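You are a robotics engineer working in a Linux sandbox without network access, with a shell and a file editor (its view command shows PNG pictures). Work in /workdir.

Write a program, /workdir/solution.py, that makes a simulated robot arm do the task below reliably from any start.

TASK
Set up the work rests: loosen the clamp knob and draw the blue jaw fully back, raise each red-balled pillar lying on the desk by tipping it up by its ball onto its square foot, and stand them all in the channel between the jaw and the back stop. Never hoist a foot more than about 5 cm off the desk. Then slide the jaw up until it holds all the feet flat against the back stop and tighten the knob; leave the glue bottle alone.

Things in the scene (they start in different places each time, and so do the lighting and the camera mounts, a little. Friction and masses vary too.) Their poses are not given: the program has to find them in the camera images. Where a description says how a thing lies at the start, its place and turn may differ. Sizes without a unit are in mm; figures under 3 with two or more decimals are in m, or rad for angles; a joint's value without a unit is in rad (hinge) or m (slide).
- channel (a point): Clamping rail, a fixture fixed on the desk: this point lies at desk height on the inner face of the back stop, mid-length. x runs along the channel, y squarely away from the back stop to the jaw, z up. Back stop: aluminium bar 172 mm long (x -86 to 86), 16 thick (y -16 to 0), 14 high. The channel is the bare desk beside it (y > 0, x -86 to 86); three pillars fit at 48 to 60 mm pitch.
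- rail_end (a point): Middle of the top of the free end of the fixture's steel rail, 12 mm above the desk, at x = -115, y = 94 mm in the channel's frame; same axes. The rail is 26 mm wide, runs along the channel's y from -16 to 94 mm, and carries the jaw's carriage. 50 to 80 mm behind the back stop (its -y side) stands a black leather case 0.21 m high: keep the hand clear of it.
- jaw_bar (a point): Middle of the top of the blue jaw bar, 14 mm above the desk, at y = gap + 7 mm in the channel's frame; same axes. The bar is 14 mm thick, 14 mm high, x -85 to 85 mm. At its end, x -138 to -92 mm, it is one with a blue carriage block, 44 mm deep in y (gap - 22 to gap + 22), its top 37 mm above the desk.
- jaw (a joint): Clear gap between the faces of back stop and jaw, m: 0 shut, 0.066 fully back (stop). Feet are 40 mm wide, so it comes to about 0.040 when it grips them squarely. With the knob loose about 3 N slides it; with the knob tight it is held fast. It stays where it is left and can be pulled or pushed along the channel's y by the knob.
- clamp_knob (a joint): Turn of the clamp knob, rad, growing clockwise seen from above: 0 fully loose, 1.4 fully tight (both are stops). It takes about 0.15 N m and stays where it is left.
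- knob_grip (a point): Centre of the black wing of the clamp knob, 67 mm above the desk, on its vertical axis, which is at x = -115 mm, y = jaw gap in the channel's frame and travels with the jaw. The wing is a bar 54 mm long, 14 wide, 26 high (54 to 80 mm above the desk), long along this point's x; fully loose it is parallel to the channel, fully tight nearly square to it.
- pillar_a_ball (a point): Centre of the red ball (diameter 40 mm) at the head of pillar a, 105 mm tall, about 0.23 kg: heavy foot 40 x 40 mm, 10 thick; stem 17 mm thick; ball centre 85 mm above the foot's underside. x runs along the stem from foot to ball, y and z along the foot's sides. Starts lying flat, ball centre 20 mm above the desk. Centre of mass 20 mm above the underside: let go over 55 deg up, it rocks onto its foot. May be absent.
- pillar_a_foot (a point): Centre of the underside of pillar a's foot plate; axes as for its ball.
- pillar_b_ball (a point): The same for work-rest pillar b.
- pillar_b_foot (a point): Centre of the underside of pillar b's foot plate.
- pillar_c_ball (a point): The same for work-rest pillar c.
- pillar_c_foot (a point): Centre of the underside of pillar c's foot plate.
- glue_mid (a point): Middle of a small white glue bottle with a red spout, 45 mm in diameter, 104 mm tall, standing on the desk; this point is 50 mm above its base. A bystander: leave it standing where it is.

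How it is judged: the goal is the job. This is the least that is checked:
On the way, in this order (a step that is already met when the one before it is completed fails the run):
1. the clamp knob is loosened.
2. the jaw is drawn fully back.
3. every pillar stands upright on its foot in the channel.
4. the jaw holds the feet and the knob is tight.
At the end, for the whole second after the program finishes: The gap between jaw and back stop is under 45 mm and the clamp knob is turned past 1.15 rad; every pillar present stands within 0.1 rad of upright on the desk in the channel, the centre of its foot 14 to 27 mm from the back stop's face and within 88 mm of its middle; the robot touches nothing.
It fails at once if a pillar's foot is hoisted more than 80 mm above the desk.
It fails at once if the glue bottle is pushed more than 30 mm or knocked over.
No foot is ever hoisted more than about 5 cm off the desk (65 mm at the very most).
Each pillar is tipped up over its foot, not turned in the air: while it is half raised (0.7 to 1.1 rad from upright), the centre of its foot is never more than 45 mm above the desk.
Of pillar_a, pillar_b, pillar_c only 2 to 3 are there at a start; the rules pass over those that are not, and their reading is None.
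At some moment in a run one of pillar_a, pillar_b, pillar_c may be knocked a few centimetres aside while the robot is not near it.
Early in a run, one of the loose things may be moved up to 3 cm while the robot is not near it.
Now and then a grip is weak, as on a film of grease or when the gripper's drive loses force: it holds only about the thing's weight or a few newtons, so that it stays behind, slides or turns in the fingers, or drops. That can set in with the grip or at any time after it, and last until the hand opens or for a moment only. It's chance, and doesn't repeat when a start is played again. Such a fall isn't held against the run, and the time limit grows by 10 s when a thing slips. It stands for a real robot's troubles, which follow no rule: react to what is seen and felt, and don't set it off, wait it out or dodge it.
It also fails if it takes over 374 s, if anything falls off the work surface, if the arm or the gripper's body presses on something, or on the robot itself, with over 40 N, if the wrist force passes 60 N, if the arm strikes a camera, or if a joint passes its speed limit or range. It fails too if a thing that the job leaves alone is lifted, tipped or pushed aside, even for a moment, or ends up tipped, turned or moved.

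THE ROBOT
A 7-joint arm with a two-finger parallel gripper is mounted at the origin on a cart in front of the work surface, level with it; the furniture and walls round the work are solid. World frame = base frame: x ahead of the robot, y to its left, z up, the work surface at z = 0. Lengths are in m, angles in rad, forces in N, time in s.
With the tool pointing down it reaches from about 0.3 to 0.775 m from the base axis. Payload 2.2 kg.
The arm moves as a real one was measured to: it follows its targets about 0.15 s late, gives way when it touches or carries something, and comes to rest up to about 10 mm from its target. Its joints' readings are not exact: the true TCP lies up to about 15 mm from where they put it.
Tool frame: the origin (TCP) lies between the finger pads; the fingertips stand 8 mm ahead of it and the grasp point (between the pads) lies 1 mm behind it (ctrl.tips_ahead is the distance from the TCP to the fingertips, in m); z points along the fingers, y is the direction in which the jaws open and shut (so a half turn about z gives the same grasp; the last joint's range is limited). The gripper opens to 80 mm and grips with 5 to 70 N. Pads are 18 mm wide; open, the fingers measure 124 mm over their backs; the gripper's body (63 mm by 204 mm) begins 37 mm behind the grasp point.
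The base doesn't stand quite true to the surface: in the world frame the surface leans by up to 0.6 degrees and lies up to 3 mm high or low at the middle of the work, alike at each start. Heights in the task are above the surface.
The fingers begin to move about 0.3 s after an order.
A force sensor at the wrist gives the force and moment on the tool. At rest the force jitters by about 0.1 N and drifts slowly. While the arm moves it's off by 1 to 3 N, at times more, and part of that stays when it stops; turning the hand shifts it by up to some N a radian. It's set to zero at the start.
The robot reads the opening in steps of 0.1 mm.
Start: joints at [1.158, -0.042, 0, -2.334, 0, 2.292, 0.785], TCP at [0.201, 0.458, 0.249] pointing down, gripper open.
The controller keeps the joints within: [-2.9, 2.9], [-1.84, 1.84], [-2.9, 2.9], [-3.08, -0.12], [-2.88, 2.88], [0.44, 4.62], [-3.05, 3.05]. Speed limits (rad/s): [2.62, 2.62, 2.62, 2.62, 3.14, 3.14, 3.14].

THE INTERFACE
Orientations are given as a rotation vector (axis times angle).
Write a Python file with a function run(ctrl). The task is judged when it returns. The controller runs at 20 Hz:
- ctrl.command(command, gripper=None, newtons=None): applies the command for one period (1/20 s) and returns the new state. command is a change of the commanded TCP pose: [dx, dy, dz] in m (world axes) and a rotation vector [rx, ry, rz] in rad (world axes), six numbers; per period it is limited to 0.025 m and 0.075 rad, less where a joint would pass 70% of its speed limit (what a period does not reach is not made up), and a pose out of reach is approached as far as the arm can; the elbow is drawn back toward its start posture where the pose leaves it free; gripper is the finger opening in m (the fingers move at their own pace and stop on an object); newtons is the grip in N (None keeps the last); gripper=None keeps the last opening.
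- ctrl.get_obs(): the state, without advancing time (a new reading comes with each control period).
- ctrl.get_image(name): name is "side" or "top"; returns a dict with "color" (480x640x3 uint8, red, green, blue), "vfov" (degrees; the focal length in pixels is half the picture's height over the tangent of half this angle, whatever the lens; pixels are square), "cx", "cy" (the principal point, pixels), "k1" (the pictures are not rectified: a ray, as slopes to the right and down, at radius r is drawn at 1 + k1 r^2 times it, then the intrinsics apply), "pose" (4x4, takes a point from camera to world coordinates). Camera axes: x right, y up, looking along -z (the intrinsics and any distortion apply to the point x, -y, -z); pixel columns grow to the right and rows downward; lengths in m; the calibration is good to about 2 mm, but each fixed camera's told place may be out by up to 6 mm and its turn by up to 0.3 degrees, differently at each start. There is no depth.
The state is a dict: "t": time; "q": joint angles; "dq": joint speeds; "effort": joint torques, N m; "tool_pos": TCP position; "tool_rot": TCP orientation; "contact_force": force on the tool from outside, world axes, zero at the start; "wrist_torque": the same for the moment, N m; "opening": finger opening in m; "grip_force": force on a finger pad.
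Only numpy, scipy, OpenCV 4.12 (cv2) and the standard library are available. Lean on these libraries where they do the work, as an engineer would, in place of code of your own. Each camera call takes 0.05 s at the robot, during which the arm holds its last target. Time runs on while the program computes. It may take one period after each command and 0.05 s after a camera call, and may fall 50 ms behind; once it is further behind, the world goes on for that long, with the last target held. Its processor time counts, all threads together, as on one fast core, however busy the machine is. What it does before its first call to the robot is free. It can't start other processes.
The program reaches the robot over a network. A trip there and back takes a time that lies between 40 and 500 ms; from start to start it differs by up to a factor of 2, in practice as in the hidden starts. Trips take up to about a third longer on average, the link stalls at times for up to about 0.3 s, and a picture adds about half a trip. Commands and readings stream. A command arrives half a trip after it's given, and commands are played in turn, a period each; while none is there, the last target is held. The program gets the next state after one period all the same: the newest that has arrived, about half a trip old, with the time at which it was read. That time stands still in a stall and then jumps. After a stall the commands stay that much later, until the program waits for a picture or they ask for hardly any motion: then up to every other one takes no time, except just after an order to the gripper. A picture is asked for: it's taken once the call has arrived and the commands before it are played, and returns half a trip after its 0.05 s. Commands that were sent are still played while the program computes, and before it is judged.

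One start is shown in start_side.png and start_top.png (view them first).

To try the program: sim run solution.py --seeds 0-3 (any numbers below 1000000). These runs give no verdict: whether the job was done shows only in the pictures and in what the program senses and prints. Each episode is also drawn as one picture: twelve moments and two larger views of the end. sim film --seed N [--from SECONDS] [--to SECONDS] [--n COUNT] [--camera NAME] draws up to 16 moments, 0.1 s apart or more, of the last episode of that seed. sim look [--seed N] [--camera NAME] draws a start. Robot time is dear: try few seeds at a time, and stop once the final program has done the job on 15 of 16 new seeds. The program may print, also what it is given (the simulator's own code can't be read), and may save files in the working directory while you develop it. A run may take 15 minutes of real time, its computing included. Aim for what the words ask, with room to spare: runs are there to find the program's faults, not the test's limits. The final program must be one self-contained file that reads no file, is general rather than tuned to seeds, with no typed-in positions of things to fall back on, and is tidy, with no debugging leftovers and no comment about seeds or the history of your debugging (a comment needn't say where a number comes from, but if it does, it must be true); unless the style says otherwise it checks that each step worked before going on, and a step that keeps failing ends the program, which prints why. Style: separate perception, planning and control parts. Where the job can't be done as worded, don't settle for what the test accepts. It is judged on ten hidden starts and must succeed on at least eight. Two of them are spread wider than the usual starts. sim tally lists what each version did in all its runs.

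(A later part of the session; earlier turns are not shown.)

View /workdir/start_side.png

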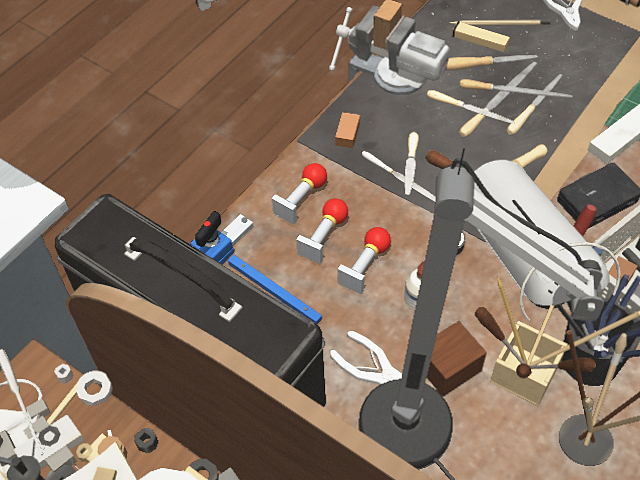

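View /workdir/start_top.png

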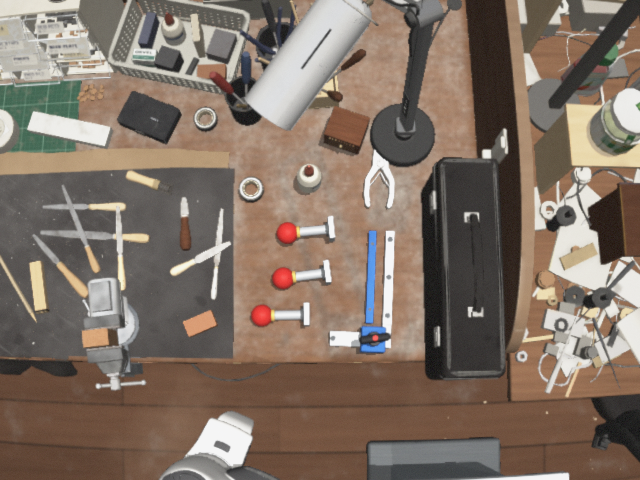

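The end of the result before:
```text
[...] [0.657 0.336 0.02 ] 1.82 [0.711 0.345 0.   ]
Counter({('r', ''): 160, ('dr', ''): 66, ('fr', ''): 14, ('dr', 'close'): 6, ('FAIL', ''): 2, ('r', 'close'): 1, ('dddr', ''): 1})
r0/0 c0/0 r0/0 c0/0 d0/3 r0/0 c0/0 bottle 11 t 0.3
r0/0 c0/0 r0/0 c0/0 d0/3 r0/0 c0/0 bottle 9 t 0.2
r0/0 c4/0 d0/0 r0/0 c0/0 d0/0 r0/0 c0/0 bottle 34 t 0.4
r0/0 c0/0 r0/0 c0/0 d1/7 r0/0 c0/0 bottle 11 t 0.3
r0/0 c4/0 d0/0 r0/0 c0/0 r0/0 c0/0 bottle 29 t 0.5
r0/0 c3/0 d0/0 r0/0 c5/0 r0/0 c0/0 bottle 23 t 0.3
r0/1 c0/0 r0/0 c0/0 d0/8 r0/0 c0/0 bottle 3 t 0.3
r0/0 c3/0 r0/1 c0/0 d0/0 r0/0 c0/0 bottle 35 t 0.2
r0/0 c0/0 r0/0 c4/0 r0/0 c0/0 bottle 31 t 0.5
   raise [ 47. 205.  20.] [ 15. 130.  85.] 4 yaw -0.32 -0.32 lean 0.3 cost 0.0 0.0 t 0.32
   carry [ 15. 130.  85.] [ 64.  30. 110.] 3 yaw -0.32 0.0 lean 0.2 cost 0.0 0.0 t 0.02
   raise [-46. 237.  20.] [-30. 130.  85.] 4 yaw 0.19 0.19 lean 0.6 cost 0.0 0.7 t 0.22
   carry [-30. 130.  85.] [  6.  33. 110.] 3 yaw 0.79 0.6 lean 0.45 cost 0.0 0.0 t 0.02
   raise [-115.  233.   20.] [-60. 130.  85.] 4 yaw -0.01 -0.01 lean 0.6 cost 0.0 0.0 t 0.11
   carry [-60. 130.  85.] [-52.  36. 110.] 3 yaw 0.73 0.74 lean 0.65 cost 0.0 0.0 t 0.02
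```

```bash
cd /workdir; sim run dev.py --seeds 11 | grep -v -E "offset" | (head -2; tail -24) | cut -c1-200
```

```bash
cd /workdir; cat p_plan.py p_ctrl.py
```

```bash
cd /workdir; cat p_perc.py p_job.py
```

```text
seed 11: ran (257.99 s, 8.8 s of it while the program computed)
  peaks (forces smoothed over 0.04 s; joint_speed as a share of its limit): {'wrist_N': 27.29, 'joint_speed': 0.45}
```

```text
# ------------------------------------------------------------------------------------------
# Planning
# ------------------------------------------------------------------------------------------
# Slots in the channel, x: y. They leave the fingers room at the knob and, being staggered, between the balls.
SLOTS = {0.064: 0.030, 0.006: 0.033, -0.052: 0.036}
CARRY_LIFT = 0.025                  # foot above the desk while it is carried over the jaw
TRAVEL_Z = 0.145                    # fingertips clear of standing pillars
BALL_OPENING, FOOT_OPENING = 0.062, 0.032
RELEASE_OPENING = 0.058             # between the balls in the channel
DRAG_ELEVATION = 0.45
PIVOT_ELEVATION = 0.95              # the ball pivots in the fingers up to here, then the hand turns too
CARRY_ELEVATION = 1.1               # a pillar leaning less than this is carried, not tipped
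# The hand's lean away from the foot when tipping starts and when it ends, and what that choice costs.
TIPPING_LEANS = ((0.6, 0, 0), (0.3, -0.3, 0.3), (0, -0.5, 0.7), (0.3, 0.3, 1), (-0.35, -0.6, 1.2), (-0.6, -0.6, 1.5))
SHOULDER = 0.333 * UP
FINGERTIPS = grid([-0.009, 0.009], [-0.010, 0.010], [0.008])    # corners, fingers shut, tool frame


def hand(yaw, lean):
    """Tool orientation: the fingers shut along `yaw`; the wrist leans to the left of that."""
    down = np.array([[0, 1, 0], [1, 0, 0], [0, 0, -1.0]])
    return about_z(yaw) @ Rotation.from_rotvec([-lean, 0, 0]).as_matrix() @ down


def tip_reach(rotation, direction):
    """How far the shut fingertips stand out from the TCP in a direction."""
    return np.max(FINGERTIPS @ rotation.T @ direction)


def wrist_joint(tcp, rotation):
    """About where the arm's sixth joint is at this tool pose, and its axis."""
    approach = rotation[:, 2]
    span = tcp - 0.21 * approach - SHOULDER
    outward = span - (span @ approach) * approach
    outward /= np.linalg.norm(outward)
    return SHOULDER + span - 0.088 * outward, np.cross(outward, approach)


def reach_cost(hold):
    """Grows as the elbow straightens; it is straight with the wrist 0.72 from the shoulder."""
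    excess = np.linalg.norm(wrist_joint(hold.tcp, hold.rotation)[0] - SHOULDER) - 0.665
    return np.inf if excess > 0.025 else (max(excess, 0) / 0.02) ** 2


@functools.cache
def hand_points(opening):
    """Points on the fingers, the gripper's body and the last link, in the tool frame."""
    fingers = [[x, side * (opening / 2 + y), z]
               for z, thick in ((0.008, 0.010), (-0.001, 0.013), (-0.012, 0.017), (-0.025, 0.022))
               for x in (-0.010, 0, 0.010) for y in (0, thick) for side in (-1, 1)]
    across, along = np.linspace(-0.0315, 0.0315, 5), np.linspace(-0.102, 0.102, 13)
    body = np.vstack([grid(across, along, [-0.038]), grid(across[[0, -1]], along[::2], [-0.07, -0.105]),
                      grid(across[1:-1], along[[0, -1]], [-0.06, -0.085])])
    wrist = [0.055 * heading(a) - z * UP for a in np.arange(8) * np.pi / 4 for z in (0.14, 0.2, 0.26)]
    return np.vstack([fingers, body, wrist])


HOUSING = np.array([0.06 * v / np.linalg.norm(v) for v in grid(*[[-1, 0, 1]] * 2, [-1, 0]) if v.any()])
PILLAR_POINTS = np.vstack([grid([0, FOOT_THICK], *[np.linspace(-FOOT_HALF, FOOT_HALF, 4)] * 2),
                           grid([0.03, 0.05], [-0.007, 0.007], [-0.007, 0.007]),
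                           [STEM, 0, 0] + BALL_R * np.vstack([np.eye(3), -np.eye(3)])])


class Obstacles:
    """The scene as rounded boxes, each with the clearance wanted from it and its importance."""
    HARD = 10.0

    def __init__(self, scene):
        fixture, gap, boxes = scene.fixture, scene.fixture.gap, []

        def add(centre, axes, half, radius=0.0, margin=0.008, weight=1.0):
            boxes.append((centre, axes, half, radius, margin, weight))

        def add_fixed(low, high, **options):
            low, high = np.array(low), np.array(high)
            add(fixture.world((low + high) / 2), about_z(fixture.yaw), (high - low) / 2, **options)

        add_fixed([-0.135, -0.016, -0.05], [0.086, 0, BAR_TOP])
        add_fixed([-0.085, gap, -0.05], [0.085, gap + JAW_THICK, BAR_TOP])
        add_fixed([-0.128, -0.016, -0.05], [-0.102, 0.094, 0.012])
        add_fixed([-0.138, gap - 0.022, -0.05], [-0.092, gap + 0.022, 0.037])
        add(fixture.knob_axis(0.06), about_z(fixture.yaw - fixture.knob), [WING_HALF_LENGTH, WING_HALF_WIDTH, 0.02])
        add_fixed([-0.3, -0.3, -0.05], [0.3, scene.case_y, CASE_TOP], margin=0.015, weight=self.HARD)
        add(scene.bottle, np.eye(3), [0, 0, 0.058], radius=0.023, margin=0.022, weight=self.HARD)
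        add(scene.bottle, np.eye(3), [0, 0, 0.094], radius=0.011, margin=0.022, weight=self.HARD)
        for pillar in scene.pillars:
            add(pillar.ball, np.eye(3), [0, 0, 0], radius=BALL_R)
            add(pillar.points([0.04, 0, 0]), pillar.axes, [0.03, 0, 0], radius=0.009)
            add(pillar.points([FOOT_THICK / 2, 0, 0]), pillar.axes, [FOOT_THICK / 2, FOOT_HALF, FOOT_HALF])
        self.blocked = scene.blocked
        self.centre, self.axes, self.half, self.radius, self.margin, self.weight = map(np.array, zip(*boxes))

    def clearances(self, points):
        """Least distance of the points from each obstacle."""
        excess = np.abs((points[None] - self.centre[:, None]) @ self.axes) - self.half[:, None]
        x, y, z = np.moveaxis(excess, -1, 0)
        outside = np.sqrt(np.maximum(x, 0) ** 2 + np.maximum(y, 0) ** 2 + np.maximum(z, 0) ** 2)
        return (outside + np.minimum(np.maximum(np.maximum(x, y), z), 0)).min(1) - self.radius

    def cost(self, points):
        """0 with all the clearance wanted, about 1 per grazed obstacle, infinite at case or bottle."""
        clearances = self.clearances(points)
        if np.any(clearances[self.weight == self.HARD] < 0.003):
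            return np.inf
        return float(self.weight @ np.maximum(1 - clearances / self.margin, 0) ** 2)


@dataclass
class Hold:
    """A pillar held by its ball, or else by a corner of its foot, with the hand's yaw and lean.
    A rigid hold also tilts with the pillar."""
    pillar: Pillar
    yaw: float
    lean: float
    rigid: bool = False
    by_foot: bool = False

    @property
    def rotation(self):
        tilt = self.rigid * (np.pi / 2 - self.pillar.elevation) * heading(self.pillar.azimuth + np.pi / 2)
        return turned(hand(self.yaw, self.lean), tilt)

    @property
    def tcp(self):
        if self.by_foot:
            near_side = np.sign(self.lean) * heading(self.yaw + np.pi / 2)
            return self.pillar.points([FOOT_THICK / 2, 0, 0]) + 0.017 * near_side + 0.015 * UP
        return self.pillar.ball + 0.001 * self.rotation[:, 2]

    @property
    def width(self):
        return FOOT_THICK if self.by_foot else 2 * BALL_R

    @property
    def opening(self):
        return FOOT_OPENING if self.by_foot else BALL_OPENING

    def hand_points(self, opening):
        """World points on the hand and on the housing of the wrist joint behind it."""
        tcp, rotation = self.tcp, self.rotation
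        joint, axis = wrist_joint(tcp, rotation)
        return np.vstack([tcp + hand_points(opening) @ rotation.T, joint + HOUSING, joint + 0.07 * axis + HOUSING])

    def blend(self, other, share):
        def mix(a, b):
            return a + share * (b - a)
        first, last = self.pillar, other.pillar
        pillar = Pillar.on_edge(mix(first.edge, last.edge), mix(first.azimuth, last.azimuth),
                                mix(first.elevation, last.elevation))
        return replace(self, pillar=pillar, yaw=mix(self.yaw, other.yaw), lean=mix(self.lean, other.lean))


def access_cost(obstacles, hold):
    """Cost of the open hand at a hold and on its way down to it or up from it."""
    tried = sum(np.linalg.norm(hold.tcp - other.tcp) < 0.008 and abs(hold.yaw - other.yaw) < 0.4
                for other in obstacles.blocked)
    points = hold.hand_points(hold.opening)
    crowding = max(obstacles.cost(points + lift * UP) for lift in (-0.003, 0.025, 0.05))
    return crowding + reach_cost(hold) + 15 * tried


def path_cost(obstacles, holds, bound=np.inf):
    """Cost of moving hand and pillar through these holds; gives up once it passes `bound`."""
    total = 0.0
    for start, end in zip(holds, holds[1:]):
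        travel = max(np.linalg.norm(end.pillar.foot - start.pillar.foot), np.linalg.norm(end.tcp - start.tcp),
                     0.1 * abs(end.yaw - start.yaw))
        count = int(travel / 0.015) + 1
        for i in range(1, count + 1):
            hold = start.blend(end, i / count)
            points = np.vstack([hold.hand_points(hold.width), hold.pillar.points(PILLAR_POINTS)])
            total += 0.5 * (obstacles.cost(points) + reach_cost(hold))
            if total >= bound:
                return np.inf
    return total


def cheapest(obstacles, options, let_go=True):
    """The cheapest of (base cost, holds) options, as (cost, holds). The cost of the path is added,
    and with `let_go` that of opening the hand at its end."""
    best = (np.inf, None)
    for cost, holds in sorted(options, key=lambda option: option[0])[:150]:
        if cost >= best[0]:
            break
        if let_go:
            cost += 2 * access_cost(obstacles, holds[-1])
        if cost < best[0]:
            cost += path_cost(obstacles, holds, best[0] - cost)
        if cost < best[0]:
            best = (cost, holds)
    return best


def tipping_yaw(fixture, pillar):
    """The hand's yaw at which the ball can pivot, and the sign of a lean away from the foot."""
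    yaw = fixture.yaw + wrap(pillar.azimuth - np.pi / 2 - fixture.yaw, np.pi)
    return yaw, np.sign(np.cos(pillar.azimuth - np.pi / 2 - yaw))


def front_limit(fixture):
    """The rail is near the desk's front edge: nothing is put down nearer to the robot than this."""
    return fixture.world([KNOB_X, 0, 0])[0] + 0.01


def standing_sites(fixture, obstacles, pillar, square_turn):
    """Where a lying pillar could be stood up, best first, as (cost, standing pillar, turn)."""
    in_place = Pillar.on_edge(pillar.edge, pillar.azimuth, np.pi / 2)
    x, y, _ = fixture.local(pillar.edge)
    if y < fixture.gap + JAW_THICK / 2 and abs(x) < 0.1:       # fenced in by the bars
        return [(0.0, in_place, 0.0)]
    sites = []
    places = fixture.world(grid(np.arange(-0.12, 0.05, 0.015), np.arange(0.13, 0.22, 0.015), [STEM]))
    for place, turn in itertools.product(places[places[:, 0] > front_limit(fixture)], (0.0, square_turn)):
        standing = Pillar(place, pillar.azimuth + turn, np.pi / 2)
        x, y, _ = fixture.local(place)
        way_out = Pillar(fixture.world([max(x, -0.06), (y + GAP_OPEN) / 2, STEM + CARRY_LIFT]), fixture.yaw, np.pi / 2)
        crowding = obstacles.cost(np.vstack([standing.points(PILLAR_POINTS * [1, 1.4, 1.4]), way_out.points(PILLAR_POINTS)]))
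        effort = 6 * np.linalg.norm(standing.edge - pillar.edge) + 0.3 * abs(turn) + 8 * max(-0.06 - x, 0)
        sites.append((crowding + effort, standing, turn))
    return sorted(sites, key=lambda site: site[0])[:60]


def plan_raise(scene, pillar):
    """Holds that draw a lying pillar to a clear place and tip it up there over its foot's edge."""
    fixture, obstacles = scene.fixture, Obstacles(scene.without(pillar))
    yaw, side = tipping_yaw(fixture, pillar)
    sites = standing_sites(fixture, obstacles, pillar, wrap(fixture.yaw - yaw, np.pi))
    elevations = max(DRAG_ELEVATION, pillar.elevation), max(PIVOT_ELEVATION, pillar.elevation)
    options = []
    for lean, end_lean, preference in TIPPING_LEANS:
        first = Hold(pillar, yaw, side * lean)
        at_grip = preference + 2 * access_cost(obstacles, first)
        for cost, standing, turn in sites if np.isfinite(at_grip) else []:
            tipping = [Hold(Pillar.on_edge(standing.edge, standing.azimuth, e), yaw + turn, first.lean) for e in elevations]
            options.append((at_grip + cost, [first, *tipping, Hold(standing, yaw + turn, side * end_lean)]))
    return cheapest(obstacles, options)


def plan_drag(scene, pillar):
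    """Holds that drag a hemmed-in lying pillar to where it can be raised, with a skew grip on
    its ball or, from the side, on its foot."""
    fixture, obstacles = scene.fixture, Obstacles(scene.without(pillar))
    yaw, side = tipping_yaw(fixture, pillar)
    shifts = []
    for shift in grid(np.arange(-0.12, 0.07, 0.03), np.arange(-0.03, 0.07, 0.03), [0]) @ about_z(fixture.yaw).T:
        moved = replace(pillar, ball=pillar.ball + shift)
        room = min(access_cost(obstacles, Hold(moved, yaw, side * lean)) for lean in (0.6, 0.3))
        on_desk = shift[0] > -0.005 or min(moved.ball[0], moved.foot[0]) > front_limit(fixture)
        if on_desk and np.linalg.norm(shift) > 0.02:
            shifts.append((3 * room + 5 * np.linalg.norm(shift), shift))

    beyond_channel = fixture.local(pillar.ball)[0] > 0.115      # where the far finger may meet clutter
    grips = [(0.3 * abs(skew) + 0.5 * (side * lean < 0) + 2 * beyond_channel, Hold(pillar, yaw + skew, lean), 0.08)
             for skew, lean in itertools.product((0.35, -0.35, 0.65, -0.65), (0.6, 0.3, 0, -0.3, -0.6))]
    if pillar.elevation == 0:
        along_stem = 0.6 + wrap(pillar.azimuth - 0.6, np.pi)     # within the last joint's range
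        grips += [(0.8, Hold(pillar, along_stem, lean, by_foot=True), 0.0) for lean in (0.7, 0.5, -0.5, -0.7)]
    options = []
    for preference, first, elevation in grips:
        at_grip = preference + 2 * access_cost(obstacles, first)
        for cost, shift in shifts:
            moved = Pillar.on_edge(at_height(pillar.edge + shift, 0), pillar.azimuth, elevation)
            options.append((at_grip + cost, [first, replace(first, pillar=moved)]))
    return cheapest(obstacles, options)


def plan_carry(scene, pillar, slot):
    """Holds that lift a standing pillar just over the jaw and bring it, square and upright, above a slot."""
    fixture, obstacles = scene.fixture, Obstacles(scene.without(pillar))
    turn = wrap(fixture.yaw - pillar.azimuth, np.pi / 2)
    goal = fixture.world([slot, SLOTS[slot], 0])
    x, y, _ = fixture.local(pillar.ball)
    detours = [[]] + [[fixture.world([a, b, 0])] for a, b in ((slot, y), (x, 0.1), (slot, 0.11), (x, SLOTS[slot]), (-0.04, 0.11))]

    options = []
    for end_yaw, lean in itertools.product((0, 0.35, -0.35, 0.6, -0.6, 0.74), (0.2, 0.45, 0.65)):
        def hold(place, z, share, elevation=np.pi / 2):
            held = Pillar(at_height(place, z), pillar.azimuth + share * turn, elevation)
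            return Hold(held, fixture.yaw + end_yaw - (1 - share) * turn, lean, rigid=True)
        first, z = hold(pillar.ball, pillar.ball[2], 0, pillar.elevation), STEM + CARRY_LIFT
        base = (2 * access_cost(obstacles, first) + 0.2 * abs(end_yaw) + 0.3 * lean
                + 2 * access_cost(obstacles, hold(goal, STEM, 1)))
        for detour in detours:
            holds = [first, hold(pillar.ball, z, 0, pillar.elevation), *[hold(p, z, 0.5) for p in detour], hold(goal, z, 1)]
            options.append((base + 0.1 * len(detour), holds))
    return cheapest(obstacles, options, let_go=False)


def is_seated(fixture, pillar):
    """Whether a pillar stands in the channel, square enough for the jaw to take it."""
    x, y, z = fixture.local(pillar.ball)
    square = abs(wrap(pillar.azimuth - fixture.yaw, np.pi / 2)) < 0.22 or fixture.gap < 0.044
    inside = min(SLOTS) - 0.009 < x < max(SLOTS) + 0.009 and 0.015 < y < fixture.gap - 0.015
    return pillar.upright and z < STEM + 0.005 and square and inside


def free_slots(scene):
    places = [scene.fixture.local(point) for p in scene.pillars for point in (p.ball, p.foot)]
    taken = [x for x, y, _ in places if y < GAP_OPEN + 0.005]
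    return [slot for slot in SLOTS if all(abs(slot - x) > 0.049 for x in taken)]


def plan_pillar_move(scene):
    """The next move of a pillar, as ("carry", "raise" or "drag", holds)."""
    fixture = scene.fixture
    loose = [p for p in scene.pillars if not is_seated(fixture, p)]
    seated = [p for p in scene.pillars if is_seated(fixture, p)]
    if len(free_slots(replace(scene, pillars=seated))) < len(loose):
        loose += [p for p in seated if min(abs(fixture.local(p.ball)[0] - slot) for slot in SLOTS) > 0.008]
    standing = [p for p in loose if p.elevation > CARRY_ELEVATION]
    lying = [p for p in loose if p.elevation <= CARRY_ELEVATION]

    def carries():
        for pillar in standing:
            in_channel = fixture.local(pillar.foot)[1] < GAP_OPEN + JAW_THICK / 2
            for slot in free_slots(scene.without(pillar))[:1]:
                cost, holds = plan_carry(scene, pillar, slot)
                yield cost - 4 * in_channel, holds

    # A later kind of move is only chosen if the earlier ones would be a tight squeeze.
    best = (np.inf, None, None)
    for kind, handicap, plans in (("carry", 0, carries()), ("raise", 5, (plan_raise(scene, p) for p in lying)),
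                                  ("drag", 7.5, (plan_drag(scene, p) for p in lying))):
        if best[0] > handicap:
            best = min([best, *((cost + handicap, kind, holds) for cost, holds in plans)], key=lambda move: move[0])
    if not np.isfinite(best[0]):
        raise StepError("no pillar can be moved with the hand clear of the case and the bottle")
    return best[1:]


# ------------------------------------------------------------------------------------------
# Control
# ------------------------------------------------------------------------------------------
PERIOD = 0.05
LAG_STEPS = 9           # periods between an order and the reading that shows it
FORCE_LIMIT = 35.0


class Arm:
    """Motion and touch primitives. The arm is soft and has friction, so a slowly integrated
    trim is added to the goal pose; `offset` is the arm's reading minus the true place."""

    def __init__(self, ctrl):
        self.ctrl = ctrl
        self.obs = ctrl.get_obs()
        self.offset = np.zeros(3)
        self.goal, self.goal_rotation = self.position, self.rotation
        self.home = self.position, self.rotation
        self.sent, self.sent_rotation = self.position, self.rotation
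        self.trim, self.turn_trim = np.zeros(3), np.zeros(3)
        self.force_zero = np.zeros(3)
        self.gripping = False       # whether the fingers were last told to grip
        self.held_width = self.opening_before_grip = 0.0
        self.fresh = False

    @property
    def position(self):
        return self.obs["tool_pos"] - self.offset

    @property
    def rotation(self):
        return Rotation.from_rotvec(self.obs["tool_rot"]).as_matrix()

    @property
    def force(self):
        return self.obs["contact_force"] - self.force_zero

    @property
    def opening(self):
        return self.obs["opening"]

    def tick(self, gripper=None, newtons=None, guarded=True):
        """Sends one period's command and checks the force and the grip."""
        target = self.goal + self.offset + self.trim
        rotation = turned(self.goal_rotation, self.turn_trim)
        shift, turn = target - self.sent, turn_between(self.sent_rotation, rotation)
        shift *= min(1, 0.02 / (np.linalg.norm(shift) + 1e-12))
        turn *= min(1, 0.06 / (np.linalg.norm(turn) + 1e-12))
        before = self.obs["t"]
        self.obs = self.ctrl.command(np.r_[shift, turn], gripper, newtons)
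        self.sent, self.sent_rotation = self.sent + shift, turned(self.sent_rotation, turn)
        self.fresh = self.obs["t"] > before
        if guarded and np.linalg.norm(self.force) > FORCE_LIMIT:
            raise StepError("the hand ran into something")
        if guarded and self.opening < self.held_width - 0.004:
            raise StepError("the thing slipped from the fingers")

    def wait(self, seconds, **options):
        for _ in range(round(seconds / PERIOD)):
            self.tick(**options)

    def correct(self, skip=None, gain=1.6):
        """Integrates the pose error into the trim, except along the direction `skip`."""
        error, turn_error = self.goal - self.position, turn_between(self.rotation, self.goal_rotation)
        if skip is not None:
            error -= skip * (error @ skip)
        if self.fresh:
            self.trim = np.clip(self.trim + gain * PERIOD * error, -0.02, 0.02)
            self.turn_trim = np.clip(self.turn_trim + gain * PERIOD * turn_error, -0.08, 0.08)
        return np.linalg.norm(error), np.linalg.norm(turn_error)

    def settle(self, tolerance=0.0015, timeout=2.0, skip=None):
        """Lets the arm arrive, then trims it onto the goal."""
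        self.wait(LAG_STEPS * PERIOD)
        for _ in range(round(timeout / PERIOD)):
            error, turn_error = self.correct(skip)
            if error < tolerance and turn_error < 15 * tolerance:
                break
            self.tick()

    def follow(self, pose_at, seconds, guarded=True):
        """Moves the goal smoothly along pose_at(share), share running from 0 to 1."""
        steps = max(int(np.ceil(seconds / PERIOD)), 1)
        for i in range(1, steps + 1):
            share = i / steps
            self.goal, self.goal_rotation = pose_at(share * share * (3 - 2 * share))
            self.tick(guarded=guarded)

    def move(self, position, rotation=None, speed=0.22, guarded=True):
        start, start_rotation = self.goal, self.goal_rotation
        turn = turn_between(start_rotation, start_rotation if rotation is None else rotation)
        seconds = 0.2 + max(np.linalg.norm(position - start) / speed, np.linalg.norm(turn) / 0.7)
        self.follow(lambda s: (start + s * (position - start), turned(start_rotation, s * turn)), seconds, guarded)

    def advance(self, direction, distance, newtons, speed=0.02):
        """Moves straight on until the hand has gone `distance` or is resisted with `newtons`.
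        Returns whether it was resisted."""
        start, order = self.position, 0.0
        while (self.position - start) @ direction < distance - 0.3 * speed:
            if -self.force @ direction > newtons:
                return True
            if order > distance + 0.04:
                raise StepError("the arm does not follow")
            if self.fresh:
                self.goal = self.goal + speed * PERIOD * direction
                order += speed * PERIOD
            self.correct(skip=direction, gain=1.0)
            self.tick()
        return False

    def touch(self, direction, distance, what, newtons=4.0, speed=0.015):
        """Feels for a surface and returns where the TCP is when it rests on it."""
        self.zero_force()
        if not self.advance(direction, distance, newtons, speed):
            raise StepError(f"{what} was not felt where it was expected")
        self.wait(0.3)
        return self.position

    def relax(self, guarded=True):
        """Takes the strain off the arm by making the goal where it is."""
        self.goal, self.goal_rotation = self.position, self.rotation
        self.trim, self.turn_trim = np.zeros(3), np.zeros(3)
        self.tick(guarded=guarded)

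    def zero_force(self):
        self.force_zero = self.obs["contact_force"].copy()

    def shift_offset(self, change):
        self.offset = self.offset + change
        self.goal = self.goal - change

    def set_fingers(self, opening, newtons=None):
        self.gripping, self.held_width = newtons is not None, 0.0
        self.tick(opening, newtons, guarded=False)

    def await_opening(self, opening):
        for _ in range(round(3.0 / PERIOD)):
            if abs(self.opening - opening) < 0.002:
                return
            self.tick(guarded=False)

    def grip(self, width, newtons, what):
        """Shuts the fingers on something `width` wide; the hand yields along their line meanwhile."""
        self.zero_force()
        self.opening_before_grip = min(self.opening, 0.08)
        self.set_fingers(0.0, newtons)
        openings = []
        for _ in range(round(4.0 / PERIOD)):
            self.tick()
            if not self.fresh:
                continue
            line = self.rotation[:, 1]
            push = self.force @ line
            if abs(push) > 2:
                self.goal = self.goal + line * np.clip(push, -15, 15) * 0.00007
            openings.append(self.opening)
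            at_rest = self.opening < self.opening_before_grip - 0.002 and len(openings) >= 5 and np.ptp(openings[-5:]) < 0.0003
            if at_rest and (abs(push) < 2 or self.opening < width + 0.001):
                break
        if abs(self.opening - width) > 0.004:
            raise StepError(f"the fingers closed to {self.opening * 1000:.0f} mm on {what}")
        self.held_width = min(self.opening, width)

    def release(self, opening):
        """Lets go without the arm springing aside."""
        self.relax(guarded=False)
        self.wait(0.2, guarded=False)
        self.set_fingers(opening)
        self.wait(0.5, guarded=False)
        self.await_opening(opening)

    def rise(self, z=TRAVEL_Z):
        self.trim = np.zeros(3)
        self.move(at_height(self.goal, max(z, self.goal[2])), speed=0.15, guarded=False)

    def go_above(self, position, rotation, opening, height):
        """Brings the hand to rest `height` above a pose. Low hovers are entered from the robot's side."""
        self.set_fingers(opening)
        hover = position + height * UP
        if self.goal[2] > TRAVEL_Z and hover[2] < 0.09:
            self.move(at_height(hover - 0.05 * at_height(hover, 0) / np.hypot(*hover[:2]), 0.13), rotation, speed=0.22)
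            self.move(hover, speed=0.11)
        else:
            self.move(hover, rotation)
        self.settle(0.002)
        if np.linalg.norm(self.goal - self.position) > 0.008:
            # The controller drops what it cannot reach, so its target is no longer the one sent.
            self.sent, self.sent_rotation = self.obs["tool_pos"], self.rotation
            raise Blocked("the arm did not get to its place")
        self.await_opening(opening)
        self.zero_force()

    def lower_to(self, position, what):
        if self.advance(-UP, self.position[2] - position[2], 6.0, speed=0.04):
            raise Blocked(f"the fingers landed on something above {what}")
        self.goal = position
        self.settle()
        if np.linalg.norm(self.goal - self.position) > 0.007:
            raise Blocked(f"the fingers did not get down to {what}")

    def park(self):
        """Clears both cameras' view of the work."""
        if self.goal[2] < self.home[0][2] - 0.02:
            self.rise(0.13)
            self.trim, self.turn_trim = np.zeros(3), np.zeros(3)
            self.move(*self.home, speed=0.24, guarded=False)
            self.wait(0.1, guarded=False)
            self.zero_force()
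```

```text
# ------------------------------------------------------------------------------------------
# Perception
# ------------------------------------------------------------------------------------------
class View:
    """One picture with its camera model. `shift` corrects the camera's told place."""

    def __init__(self, shot, shift=0.0):
        self.rgb = shot["color"].astype(np.float32)
        self.focal = self.rgb.shape[0] / 2 / np.tan(np.radians(shot["vfov"]) / 2)
        self.centre = np.array([shot["cx"], shot["cy"]])
        self.k1 = shot["k1"]
        self.axes = shot["pose"][:3, :3] * [1, -1, -1]
        self.eye = shot["pose"][:3, 3] + shift
        red, green, blue = np.moveaxis(self.rgb, -1, 0)
        total = red + green + blue + 1
        self.brightness = total / 3
        self.whiteness = np.minimum(np.minimum(red, green), blue)
        self.redness = (red - green) / (red + green + 1)
        self.warmth = (red - blue) / total
        # Differences between channels hold up in haze, which washes out their ratios.
        self.red = (red - green > 55) & (red > 1.6 * green) & (green - blue < 0.3 * (red - green))
        self.yellow = ((green - blue > 50) & (green - blue > 1.2 * (red - green))).astype(np.float32)
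        self.blue = (blue - red > 32) & (blue - green > 14)

    def project(self, points):
        cam = (np.asarray(points) - self.eye) @ self.axes
        slope = cam[..., :2] / cam[..., 2:]
        return self.centre + self.focal * slope * (1 + self.k1 * np.sum(slope ** 2, -1, keepdims=True))

    def ray(self, pixels):
        drawn = (np.asarray(pixels, float) - self.centre) / self.focal
        slope = drawn
        for _ in range(8):
            slope = drawn / (1 + self.k1 * np.sum(slope ** 2, -1, keepdims=True))
        return np.concatenate([slope, np.ones_like(slope[..., :1])], -1) @ self.axes.T

    def on_level(self, pixels, z):
        ray = self.ray(pixels)
        return self.eye + ray * (z - self.eye[2]) / ray[..., 2:]

    def sample(self, channel, points):
        pixels = self.project(points)
        return ndimage.map_coordinates(channel, [pixels[..., 1], pixels[..., 0]], order=1, mode="nearest")

    def pixels_per_metre(self, point):
        return self.focal / ((point - self.eye) @ self.axes[:, 2])


def blobs(mask, least, most=np.inf):
    """The pixels (column, row) of each connected region with an area in the given range."""
    count, labels, stats, _ = cv2.connectedComponentsWithStats(mask.astype(np.uint8))
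    return [np.argwhere(labels == i)[:, ::-1] for i in range(1, count)
            if least <= stats[i, cv2.CC_STAT_AREA] <= most]


def open_desk(fixture):
    """Points on the mostly bare desk beside the fixture, as a reference for colours."""
    return fixture.world(grid(np.linspace(-0.1, 0.1, 15), np.linspace(0.1, 0.25, 15), [0]))


def find_knob_dot(top):
    """The red dot on the knob's axis: a small red spot with the blue carriage around it."""
    ring = grid(np.linspace(-0.02, 0.02, 9), np.linspace(-0.02, 0.02, 9), [-0.043])
    spots = [top.on_level(spot.mean(0), WING_TOP) for spot in blobs(top.red, 6, 90)]
    blueness = [top.sample(top.blue.astype(np.float32), spot + ring).mean() for spot in spots]
    if not spots or max(blueness) < 0.15:
        raise StepError("the knob is not in view")
    return spots[int(np.argmax(blueness))]


def find_fixture(top):
    """The channel's frame, from the knob's dot, the blue bar and the bright back stop."""
    dot = at_height(find_knob_dot(top), 0)
    regions = [top.on_level(region, BAR_TOP) - dot for region in blobs(top.blue, 200)]
    bars = [r[np.hypot(r[:, 0], r[:, 1]) > 0.05] for r in regions if np.hypot(r[:, 0], r[:, 1]).min() < 0.05]
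    bar = max(bars, key=len, default=[])
    if len(bar) < 200:
        raise StepError("the jaw is not in view")
    along = cv2.fitLine(bar[:, :2].astype(np.float32), cv2.DIST_L2, 0, 1e-4, 1e-4)[:2, 0]
    along = along * np.sign(along @ bar.mean(0)[:2])
    yaw = float(np.arctan2(along[1], along[0]))
    at_jaw = Fixture(dot - KNOB_X * heading(yaw), yaw)

    def stop_contrast(gap):
        def strip(ys):
            points = grid(np.linspace(-0.08, 0.08, 40), np.array(ys) - gap, [BAR_TOP])
            return top.sample(top.whiteness, at_jaw.world(points)).mean()
        return strip([-0.015, -0.012, -0.008, -0.004, -0.001]) - strip([-0.019, -0.017, 0.001, 0.003])

    gap = max(np.arange(-0.002, GAP_OPEN + 0.003, 0.0005), key=stop_contrast)
    if stop_contrast(gap) < 30:
        raise StepError("the back stop is not in view")
    return Fixture(at_jaw.world([0, -gap, 0]), yaw)


def read_clamp(top, fixture):
    """The fixture with its gap and its knob's turn as they are now."""
    dot = find_knob_dot(top)
    wing = grid(np.r_[-0.025:-0.009:9j, 0.009:0.025:9j], np.linspace(-0.006, 0.006, 7), [-0.004])
    shade = np.minimum(top.rgb.max(-1), 110)
    turns = np.arange(-0.3, KNOB_TIGHT + 0.3, 0.01)
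    light = np.array([top.sample(shade, dot + wing @ about_z(fixture.yaw - turn).T).mean() for turn in turns])
    darkest = np.maximum(light.min() + 0.25 * np.ptp(light) - light, 0)
    return Fixture(fixture.origin, fixture.yaw, fixture.local(dot)[1], float(np.average(turns, weights=darkest)))


def find_balls(view):
    """Pixel centres of the red balls; touching balls are told apart by their distance peaks."""
    radius = BALL_R * view.pixels_per_metre(view.on_level(view.centre, 0.05))
    mask = ndimage.binary_fill_holes(view.red)
    depth = cv2.distanceTransform(mask.astype(np.uint8), cv2.DIST_L2, cv2.DIST_MASK_PRECISE)
    outline = np.argwhere(mask & (depth < 1.2))[:, ::-1]
    centres = []
    while depth.max() > 0.6 * radius:
        peak = np.array(np.unravel_index(depth.argmax(), depth.shape)[::-1])
        cv2.circle(depth, peak.tolist(), int(1.3 * radius), 0, -1)
        rim = outline[np.linalg.norm(outline - peak, axis=1) < 1.45 * radius]
        circle = optimize.least_squares(lambda c: np.linalg.norm(rim - c[:2], axis=1) - c[2],
                                        [*peak, radius], loss="cauchy", f_scale=0.5).x
        if 0.8 * radius < circle[2] < 1.2 * radius:
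            centres.append(circle[:2])
    return centres


def side_camera_shift(top, side):
    """The shift that makes the side camera agree with the top one on the lying balls."""
    seen = [side.on_level(pixel, BALL_R) for pixel in find_balls(side)]
    shifts = [top.on_level(pixel, BALL_R) - other for pixel in find_balls(top) for other in seen]
    shifts = [shift for shift in shifts if np.linalg.norm(shift) < 0.03]
    if not shifts:
        raise StepError("the two cameras see no ball in common")
    return np.median(shifts, 0)


def ball_heights(top, side, pixel, side_balls):
    """The heights at which the ball at this pixel of the top view would match one in the side view."""
    heights = np.arange(0.010, 0.115, 0.001)
    track = side.project(top.on_level(pixel, heights[:, None]))
    misses = [np.linalg.norm(track - other, axis=1) for other in side_balls]
    return [heights[miss.argmin()] for miss in misses if miss.min() < 4]


class MetalMap:
    """Scores how well a pillar's foot and stem cover the bare-metal pixels of one view."""
    FOOT = grid([0, FOOT_THICK], [-FOOT_HALF, FOOT_HALF], [-FOOT_HALF, FOOT_HALF])
    SHAFT = np.array([[x, 0.0085 * np.cos(a), 0.0085 * np.sin(a)]
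                      for x in (FOOT_THICK, 0.062) for a in np.arange(8) * np.pi / 4])
    HALF_WINDOW, ZOOM = 80, 2

    def __init__(self, view, fixture):
        self.view = view
        desk = open_desk(fixture)
        rail = fixture.world([[KNOB_X + x, 0.092, 0.012] for x in (-0.01, 0.01)])
        neutral = np.clip(view.sample(view.warmth, rail).min(), -0.02, 0.02)
        span = max(np.median(view.sample(view.warmth, desk)) - neutral, 0.05)
        self.vote = np.clip((neutral + 0.3 * span - view.warmth) / (0.2 * span), -1, 1)

        # The dark mat, the case with its grey rim, the balls and the fixture's metal say nothing either way.
        dark = (view.brightness < 0.75 * np.median(view.sample(view.brightness, desk))).astype(np.uint8)
        case = cv2.dilate(cv2.morphologyEx(dark * (self.vote > -0.5), cv2.MORPH_OPEN, np.ones((5, 5))), np.ones((13, 13)))
        self.vote[(dark > 0) | ((case > 0) & (view.brightness < 150)) | view.red | ndimage.binary_dilation(view.blue)] = 0
        self.vote[ndimage.binary_erosion(view.blue)] = -1
        for low, high in (([-0.135, -0.017, 0], [0.087, 0, BAR_TOP]), ([-0.129, -0.016, 0], [-0.101, 0.095, 0.012])):
            self._fill(self.vote, view.project(fixture.world(grid(*zip(low, high)))), 0)

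    @staticmethod
    def _fill(picture, pixels, value):
        cv2.fillConvexPoly(picture, cv2.convexHull(np.round(pixels * 16).astype(np.int32)), value, shift=4)

    def scorer(self, ball, others):
        """A function that scores pillars whose ball is near `ball`, leaving out what `others` explain."""
        vote = self.vote.copy()
        for other, part in itertools.product(others, (self.FOOT, self.SHAFT)):
            self._fill(vote, self.view.project(other.points(part)), 0)
        corner, size = self.view.project(ball) - self.HALF_WINDOW, 2 * self.HALF_WINDOW * self.ZOOM
        vote = cv2.warpAffine(vote, np.c_[np.eye(2) / self.ZOOM, corner], (size, size),
                              flags=cv2.INTER_LINEAR | cv2.WARP_INVERSE_MAP)
        area = (self.ZOOM * self.view.pixels_per_metre(ball) * 2 * FOOT_HALF) ** 2

        def score(pillar):
            mask = np.zeros((size, size), np.uint8)
            for part in (self.FOOT, self.SHAFT):
                self._fill(mask, (self.view.project(pillar.points(part)) - corner) * self.ZOOM, 1)
            return cv2.sumElems(cv2.copyTo(vote, mask))[0] / area
        return score


def collar_score(top, pillar):
    """For a low pillar, whether its yellow collar shows from above where it should."""
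    if pillar.elevation > 0.3:
        return 0.0
    collar = pillar.points(grid(np.linspace(0.060, 0.068, 5), [-0.004, 0, 0.004], [0.009]))
    return 0.5 * (min(4 * top.sample(top.yellow, collar).mean(), 1) - 0.7)


def fit_pillar(top, pixel, heights, maps, others):
    """The pose, lying, leaning or upright, that best explains both pictures of one pillar."""
    def candidates(z, elevations, azimuths):
        ball = top.on_level(pixel, z)
        return [Pillar(ball, a, e) for e in elevations for a in azimuths]

    turn = np.arange(0, 2 * np.pi, np.pi / 24)
    options = candidates(BALL_R, [0.0], turn) + candidates(STEM, [np.pi / 2], turn[:12])
    for height in heights:
        if height > BALL_R + 0.005:
            options += [p for p in candidates(height, np.arange(0.05, 1.4, 0.11), turn[::2])
                        if -0.005 < p.edge[2] < BAR_TOP + 0.005]
        if STEM + 0.008 < height < STEM + BAR_TOP + 0.005:      # standing on a bar
            options += candidates(height, [np.pi / 2], turn[:12])
    scorers = [metal.scorer(top.on_level(pixel, 0.05), others) for metal in maps]

    def score(pillar):
        resting = pillar.elevation in (0.0, np.pi / 2)
        confirmed = any(abs(pillar.ball[2] - height) < 0.007 for height in heights)
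        return sum(scorer(pillar) for scorer in scorers) + 0.2 * resting + 0.25 * confirmed + collar_score(top, pillar)

    best = max(options, key=score)
    azimuths = best.azimuth + np.linspace(-0.2, 0.2, 21)
    scores = np.array([score(Pillar(best.ball, a, best.elevation)) for a in azimuths])
    weights = np.maximum(scores - scores.max() + 0.3 * np.ptp(scores), 0) + 1e-9
    return Pillar(best.ball, float(np.average(azimuths, weights=weights)), float(best.elevation))


def find_pillars(top, side, fixture):
    """All pillars. Each is fitted twice, the second time knowing where its neighbours are."""
    maps = [MetalMap(view, fixture) for view in (top, side)]
    side_balls = find_balls(side)

    def fit(pixel, others):
        unexplained = [ball for ball in side_balls if all(np.linalg.norm(side.project(p.ball) - ball) > 4 for p in others)]
        return fit_pillar(top, pixel, ball_heights(top, side, pixel, unexplained), maps, others)

    pixels = find_balls(top)
    pillars = [fit(pixel, []) for pixel in pixels]
    for i, pixel in enumerate(pixels):
        pillars[i] = fit(pixel, pillars[:i] + pillars[i + 1:])
    return pillars


def find_bottle(top, fixture):
    """The glue bottle's place: a spot redder than the desk with a pale shoulder round it."""
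    redness = cv2.GaussianBlur(top.redness, (0, 0), 1.5)
    desk = np.median(top.sample(redness, open_desk(fixture)))
    peaks = (redness == ndimage.maximum_filter(redness, 15)) & (redness > desk + 0.045)
    places = top.on_level(np.argwhere(peaks)[:, ::-1], 0.087) * [1, 1, 0]
    places = places[np.linalg.norm(fixture.local(places) - [0, 0.15, 0], axis=1) < 0.35]
    shoulder = np.array([0.015 * heading(a) + 0.068 * UP for a in np.linspace(0, 2 * np.pi, 24, endpoint=False)])
    paleness = np.percentile(top.sample(top.whiteness, places[:, None] + shoulder), 30, axis=1)
    contrast = paleness - top.sample(top.whiteness, places + 0.087 * UP)
    if not len(places) or contrast.max() < 25:
        raise StepError("the glue bottle is not in view")
    return places[contrast.argmax()]


@dataclass
class Scene:
    fixture: Fixture
    pillars: list
    bottle: np.ndarray
    case_y: float = CASE_Y
    blocked: tuple = ()         # holds that the hand has failed to get to

    def without(self, pillar):
        return replace(self, pillars=[p for p in self.pillars if p is not pillar])


class Cameras:
    """Turns a pair of pictures into a Scene. The first look fixes the things that never change."""

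    def __init__(self, ctrl):
        self.ctrl = ctrl
        self.frame = self.side_shift = self.count = None

    def look(self):
        top, side_shot = View(self.ctrl.get_image("top")), self.ctrl.get_image("side")
        if self.frame is None:
            self.side_shift = side_camera_shift(top, View(side_shot))
            self.frame = find_fixture(top)
        fixture = read_clamp(top, self.frame)
        pillars = find_pillars(top, View(side_shot, self.side_shift), fixture)
        self.count = max(self.count or 2, len(pillars))
        if len(pillars) < self.count:
            raise StepError(f"only {len(pillars)} of {self.count} pillars are in view")
        # A ball that has fallen behind the back stop shows that the case stands further back.
        case_y = min(CASE_Y, *(fixture.local(pillar.ball)[1] - BALL_R - 0.006 for pillar in pillars))
        return Scene(fixture, pillars, find_bottle(top, fixture), case_y)


# ------------------------------------------------------------------------------------------
# The job
# ------------------------------------------------------------------------------------------
KNOB_LOOSE_BELOW, KNOB_TIGHT_ABOVE = 0.2, 1.27
GAP_OPEN_ABOVE, GAP_HOLDING_BELOW = 0.062, 0.042
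KNOB_GRIP_Z = 0.071
KNOB_LEAN = 0.42        # keeps the gripper's body off the case and the balls
TIME_LIMIT = 365.0
ATTEMPTS = {"feel": 3, "loosen": 5, "draw": 5, "drag": 5, "raise": 8, "carry": 9, "close": 4, "tighten": 4, "look": 4}


def feel_knob(arm, fixture):
    """Finds the arm's offset from the camera's world on the tight knob: across, down and along."""
    yaw = fixture.yaw - fixture.knob + np.pi / 2
    across, along = heading(yaw), heading(yaw + np.pi / 2)
    rotation = hand(yaw, 0.12)
    spot = fixture.knob_axis(0.065) + 0.006 * along

    arm.go_above(spot, rotation, 0.08, 0.05)
    arm.lower_to(spot, "the knob")
    arm.grip(2 * WING_HALF_WIDTH, 15, "the knob's wing")
    arm.wait(0.3)
    arm.shift_offset(across * ((arm.position - spot) @ across))
    arm.release(0.035)
    arm.rise(0.112)

    arm.go_above(spot, rotation, 0.0, 0.047)
    top = arm.touch(-UP, 0.05, "the top of the knob")[2] - tip_reach(rotation, -UP)
    arm.shift_offset((top - WING_TOP) * UP)
    arm.relax()
    arm.rise(0.1)

    beyond = fixture.knob_axis(0.074) + (WING_HALF_LENGTH + 0.036) * along
    arm.move(at_height(beyond, 0.1), rotation)
    arm.move(beyond, speed=0.08)
    arm.settle(0.003)
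    end = (arm.touch(-along, 0.055, "the end of the knob") - fixture.knob_axis(0)) @ along
    arm.shift_offset((end - tip_reach(rotation, -along) - WING_HALF_LENGTH) * along)
    arm.relax()
    arm.move(arm.goal + 0.008 * along)
    arm.rise(0.1)


def pusher_pose(fixture, rotation, wing_angle, radius, side):
    """TCP at which the shut fingertips' corner meets the wing `radius` out from the knob's axis.
    The wing points along `wing_angle` in the channel's frame; `side` is +1 on its anticlockwise side."""
    wing = fixture.yaw + wing_angle
    contact = fixture.knob_axis(0) + radius * heading(wing) + side * WING_HALF_WIDTH * heading(wing + np.pi / 2)
    line = rotation[:, 1]
    flank = np.cross(UP, line)
    return at_height(contact + tip_reach(rotation, -line) * line + tip_reach(rotation, -flank) * flank, KNOB_GRIP_Z)


def loosen_knob(arm, fixture):
    """Pushes the wing's outer end round with the shut fingertips. Turning it in a grip would
    swing the gripper's long body into the case."""
    rotation = hand(fixture.yaw, 0.25)
    wing = np.pi - fixture.knob
    start = pusher_pose(fixture, rotation, wing, 0.017, -1) + 0.009 * heading(fixture.yaw + wing - np.pi / 2)
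    arm.go_above(start, rotation, 0.0, 0.028)
    arm.lower_to(start, "the knob")
    if wing < 2.45:
        way = pusher_pose(fixture, rotation, 2.55, 0.021, -1) - start
        arm.advance(way / np.linalg.norm(way), np.linalg.norm(way), 22.0)
        arm.goal = start + way
        arm.trim += 0.008 * way / np.linalg.norm(way)
    backward = -heading(fixture.yaw + np.pi / 2)
    arm.advance(backward, fixture.local(arm.position)[1] - 0.005, 16.0, speed=0.014)
    arm.wait(0.3)
    arm.relax()
    arm.move(arm.goal - 0.006 * backward)


def slide_jaw(arm, fixture, gap, newtons):
    """Grips the loose wing by its ends and slides the jaw towards `gap` until it is resisted."""
    spot = fixture.knob_axis(KNOB_GRIP_Z)
    arm.go_above(spot, hand(fixture.yaw - max(fixture.knob, 0), KNOB_LEAN), 0.074, 0.035)
    arm.lower_to(spot, "the knob")
    arm.grip(2 * WING_HALF_LENGTH, 40, "the knob's ends")
    arm.move(arm.goal, hand(fixture.yaw, KNOB_LEAN))
    direction = np.sign(gap - fixture.gap) * heading(fixture.yaw + np.pi / 2)
    stopped = arm.advance(direction, abs(gap - fixture.gap) + 0.012, newtons, speed=0.022)
    arm.wait(0.4)
    arm.release(0.068)
    if not stopped:
        raise StepError("the jaw met no stop")


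def tighten_knob(arm, fixture):
    """Starts the wing with a push, which also keeps the jaw on the feet, then turns it home in a grip."""
    rotation = hand(fixture.yaw + 0.55, KNOB_LEAN)
    backward = -heading(fixture.yaw + np.pi / 2)
    if fixture.knob < 0.6:
        start = pusher_pose(fixture, rotation, -fixture.knob, 0.018, 1) - 0.009 * backward
        way = pusher_pose(fixture, rotation, -0.75, 0.018, 1) - start
        arm.go_above(start, rotation, 0.0, 0.03)
        arm.lower_to(start, "the knob")
        arm.advance(way / np.linalg.norm(way), np.linalg.norm(way), 22.0)
        arm.wait(0.4)
        arm.relax()
        arm.move(arm.goal - 0.004 * backward)
        arm.rise(0.104)
    spot = fixture.knob_axis(KNOB_GRIP_Z)
    yaw = min(0.55, np.pi / 2 - fixture.knob)
    arm.go_above(spot, hand(fixture.yaw + yaw, KNOB_LEAN), 0.058, 0.033)
    arm.lower_to(spot, "the knob")
    arm.grip(2 * WING_HALF_WIDTH, 40, "the knob's wing")
    arm.move(arm.goal + 0.008 * backward)
    arm.move(arm.goal, hand(fixture.yaw + np.pi / 2 - KNOB_TIGHT - 0.12, KNOB_LEAN))
    arm.wait(0.8)
    arm.release(0.032)


def take_hold(arm, hold, newtons):
    what = "the foot" if hold.by_foot else "the ball"
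    height = 0.045 if hold.tcp[2] < 0.045 else TRAVEL_Z - STEM
    arm.go_above(hold.tcp, hold.rotation, hold.opening, height)
    arm.lower_to(hold.tcp, what)
    arm.grip(hold.width, newtons, what)
    arm.trim = 0.004 * UP       # makes up for the load and the joints' friction


def move_held(arm, holds, speed):
    for start, end in zip(holds, holds[1:]):
        def pose_at(share):
            hold = start.blend(end, share)
            return hold.tcp, hold.rotation
        turn = np.linalg.norm(turn_between(start.rotation, end.rotation))
        arm.follow(pose_at, 0.2 + max(np.linalg.norm(end.tcp - start.tcp) / speed, turn / (5 * speed)))


def raise_pillar(arm, holds):
    """Takes a lying pillar lightly by its ball and tips it up with its foot's edge on the desk."""
    take_hold(arm, holds[0], 8)
    move_held(arm, holds, 0.045)
    arm.settle(0.003, 1.0, skip=UP)
    arm.advance(-UP, 0.012, 1.0, speed=0.012)
    arm.release(BALL_OPENING)


def drag_pillar(arm, holds):
    """Drags a lying pillar over the desk."""
    take_hold(arm, holds[0], 20)
    move_held(arm, holds, 0.045)
    arm.settle(0.003, 1.0, skip=UP)
    arm.advance(-UP, 0.012, 2.0, speed=0.015)
    arm.release(holds[0].opening)


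def carry_pillar(arm, holds):
    """Lifts a standing pillar just over the jaw and sets it down in its slot."""
    take_hold(arm, holds[0], 30)
    move_held(arm, holds[:2], 0.05)
    arm.wait(0.7)
    if arm.force[2] > -0.8:
        raise StepError("the pillar's weight is not felt")
    move_held(arm, holds[1:], 0.065)
    arm.settle()
    arm.touch(-UP, CARRY_LIFT + 0.014, "the desk", newtons=3.0, speed=0.018)
    arm.release(RELEASE_OPENING)


PILLAR_MOVES = {"raise": raise_pillar, "drag": drag_pillar, "carry": carry_pillar}


class Job:
    """Looks, does the step that the scene calls for, and looks again to see whether it worked."""

    def __init__(self, ctrl):
        self.arm, self.cameras = Arm(ctrl), Cameras(ctrl)
        self.offset_known = False
        self.blocked = ()

    def feel(self, fixture):
        feel_knob(self.arm, fixture)
        self.offset_known = True

    def move_pillar(self, kind, holds):
        try:
            PILLAR_MOVES[kind](self.arm, holds)
        except Blocked:
            self.blocked += (holds[0],)
            raise

    def next_step(self, scene):
        """What to do in this scene, as (name, function); None once the job is done."""
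        arm, fixture = self.arm, scene.fixture
        if not self.offset_known:
            return "feel", lambda: self.feel(fixture)
        all_seated = all(is_seated(fixture, pillar) for pillar in scene.pillars)
        if all_seated and fixture.gap < GAP_HOLDING_BELOW:
            if fixture.knob > KNOB_TIGHT_ABOVE:
                return None
            return "tighten", lambda: tighten_knob(arm, fixture)
        if not all_seated and fixture.gap > GAP_OPEN_ABOVE:
            kind, holds = plan_pillar_move(replace(scene, blocked=self.blocked))
            return kind, lambda: self.move_pillar(kind, holds)
        if fixture.knob > KNOB_LOOSE_BELOW:
            return "loosen", lambda: loosen_knob(arm, fixture)
        if all_seated:
            return "close", lambda: slide_jaw(arm, fixture, 2 * FOOT_HALF, 17.0)
        return "draw", lambda: slide_jaw(arm, fixture, GAP_OPEN, 13.0)

    def run(self):
        arm, attempts, troubles = self.arm, dict.fromkeys(ATTEMPTS, 0), {}
        while True:
            arm.park()
            try:
                step = self.next_step(self.cameras.look())
            except StepError as error:
                step, troubles["look"] = ("look", lambda: arm.wait(1.0, guarded=False)), error
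            if step is None:
                return
            name, action = step
            attempts[name] += 1
            if attempts[name] > ATTEMPTS[name]:
                raise JobError(f"the step '{name}' keeps failing: {troubles.get(name, 'it does not have its effect')}")
            if arm.obs["t"] > TIME_LIMIT:
                raise JobError("time is up")
            print(f"{arm.obs['t']:5.1f} s: {name}")
            try:
                action()
            except StepError as error:
                troubles[name] = error
                print(f"{arm.obs['t']:5.1f} s: {name} failed: {error}")
                arm.relax(guarded=False)
                if arm.gripping:
                    arm.release(arm.opening_before_grip)


def run(ctrl):
    try:
        Job(ctrl).run()
        print("Done: the pillars stand clamped in the channel.")
    except JobError as error:
        print(f"Stopped: {error}.")
```

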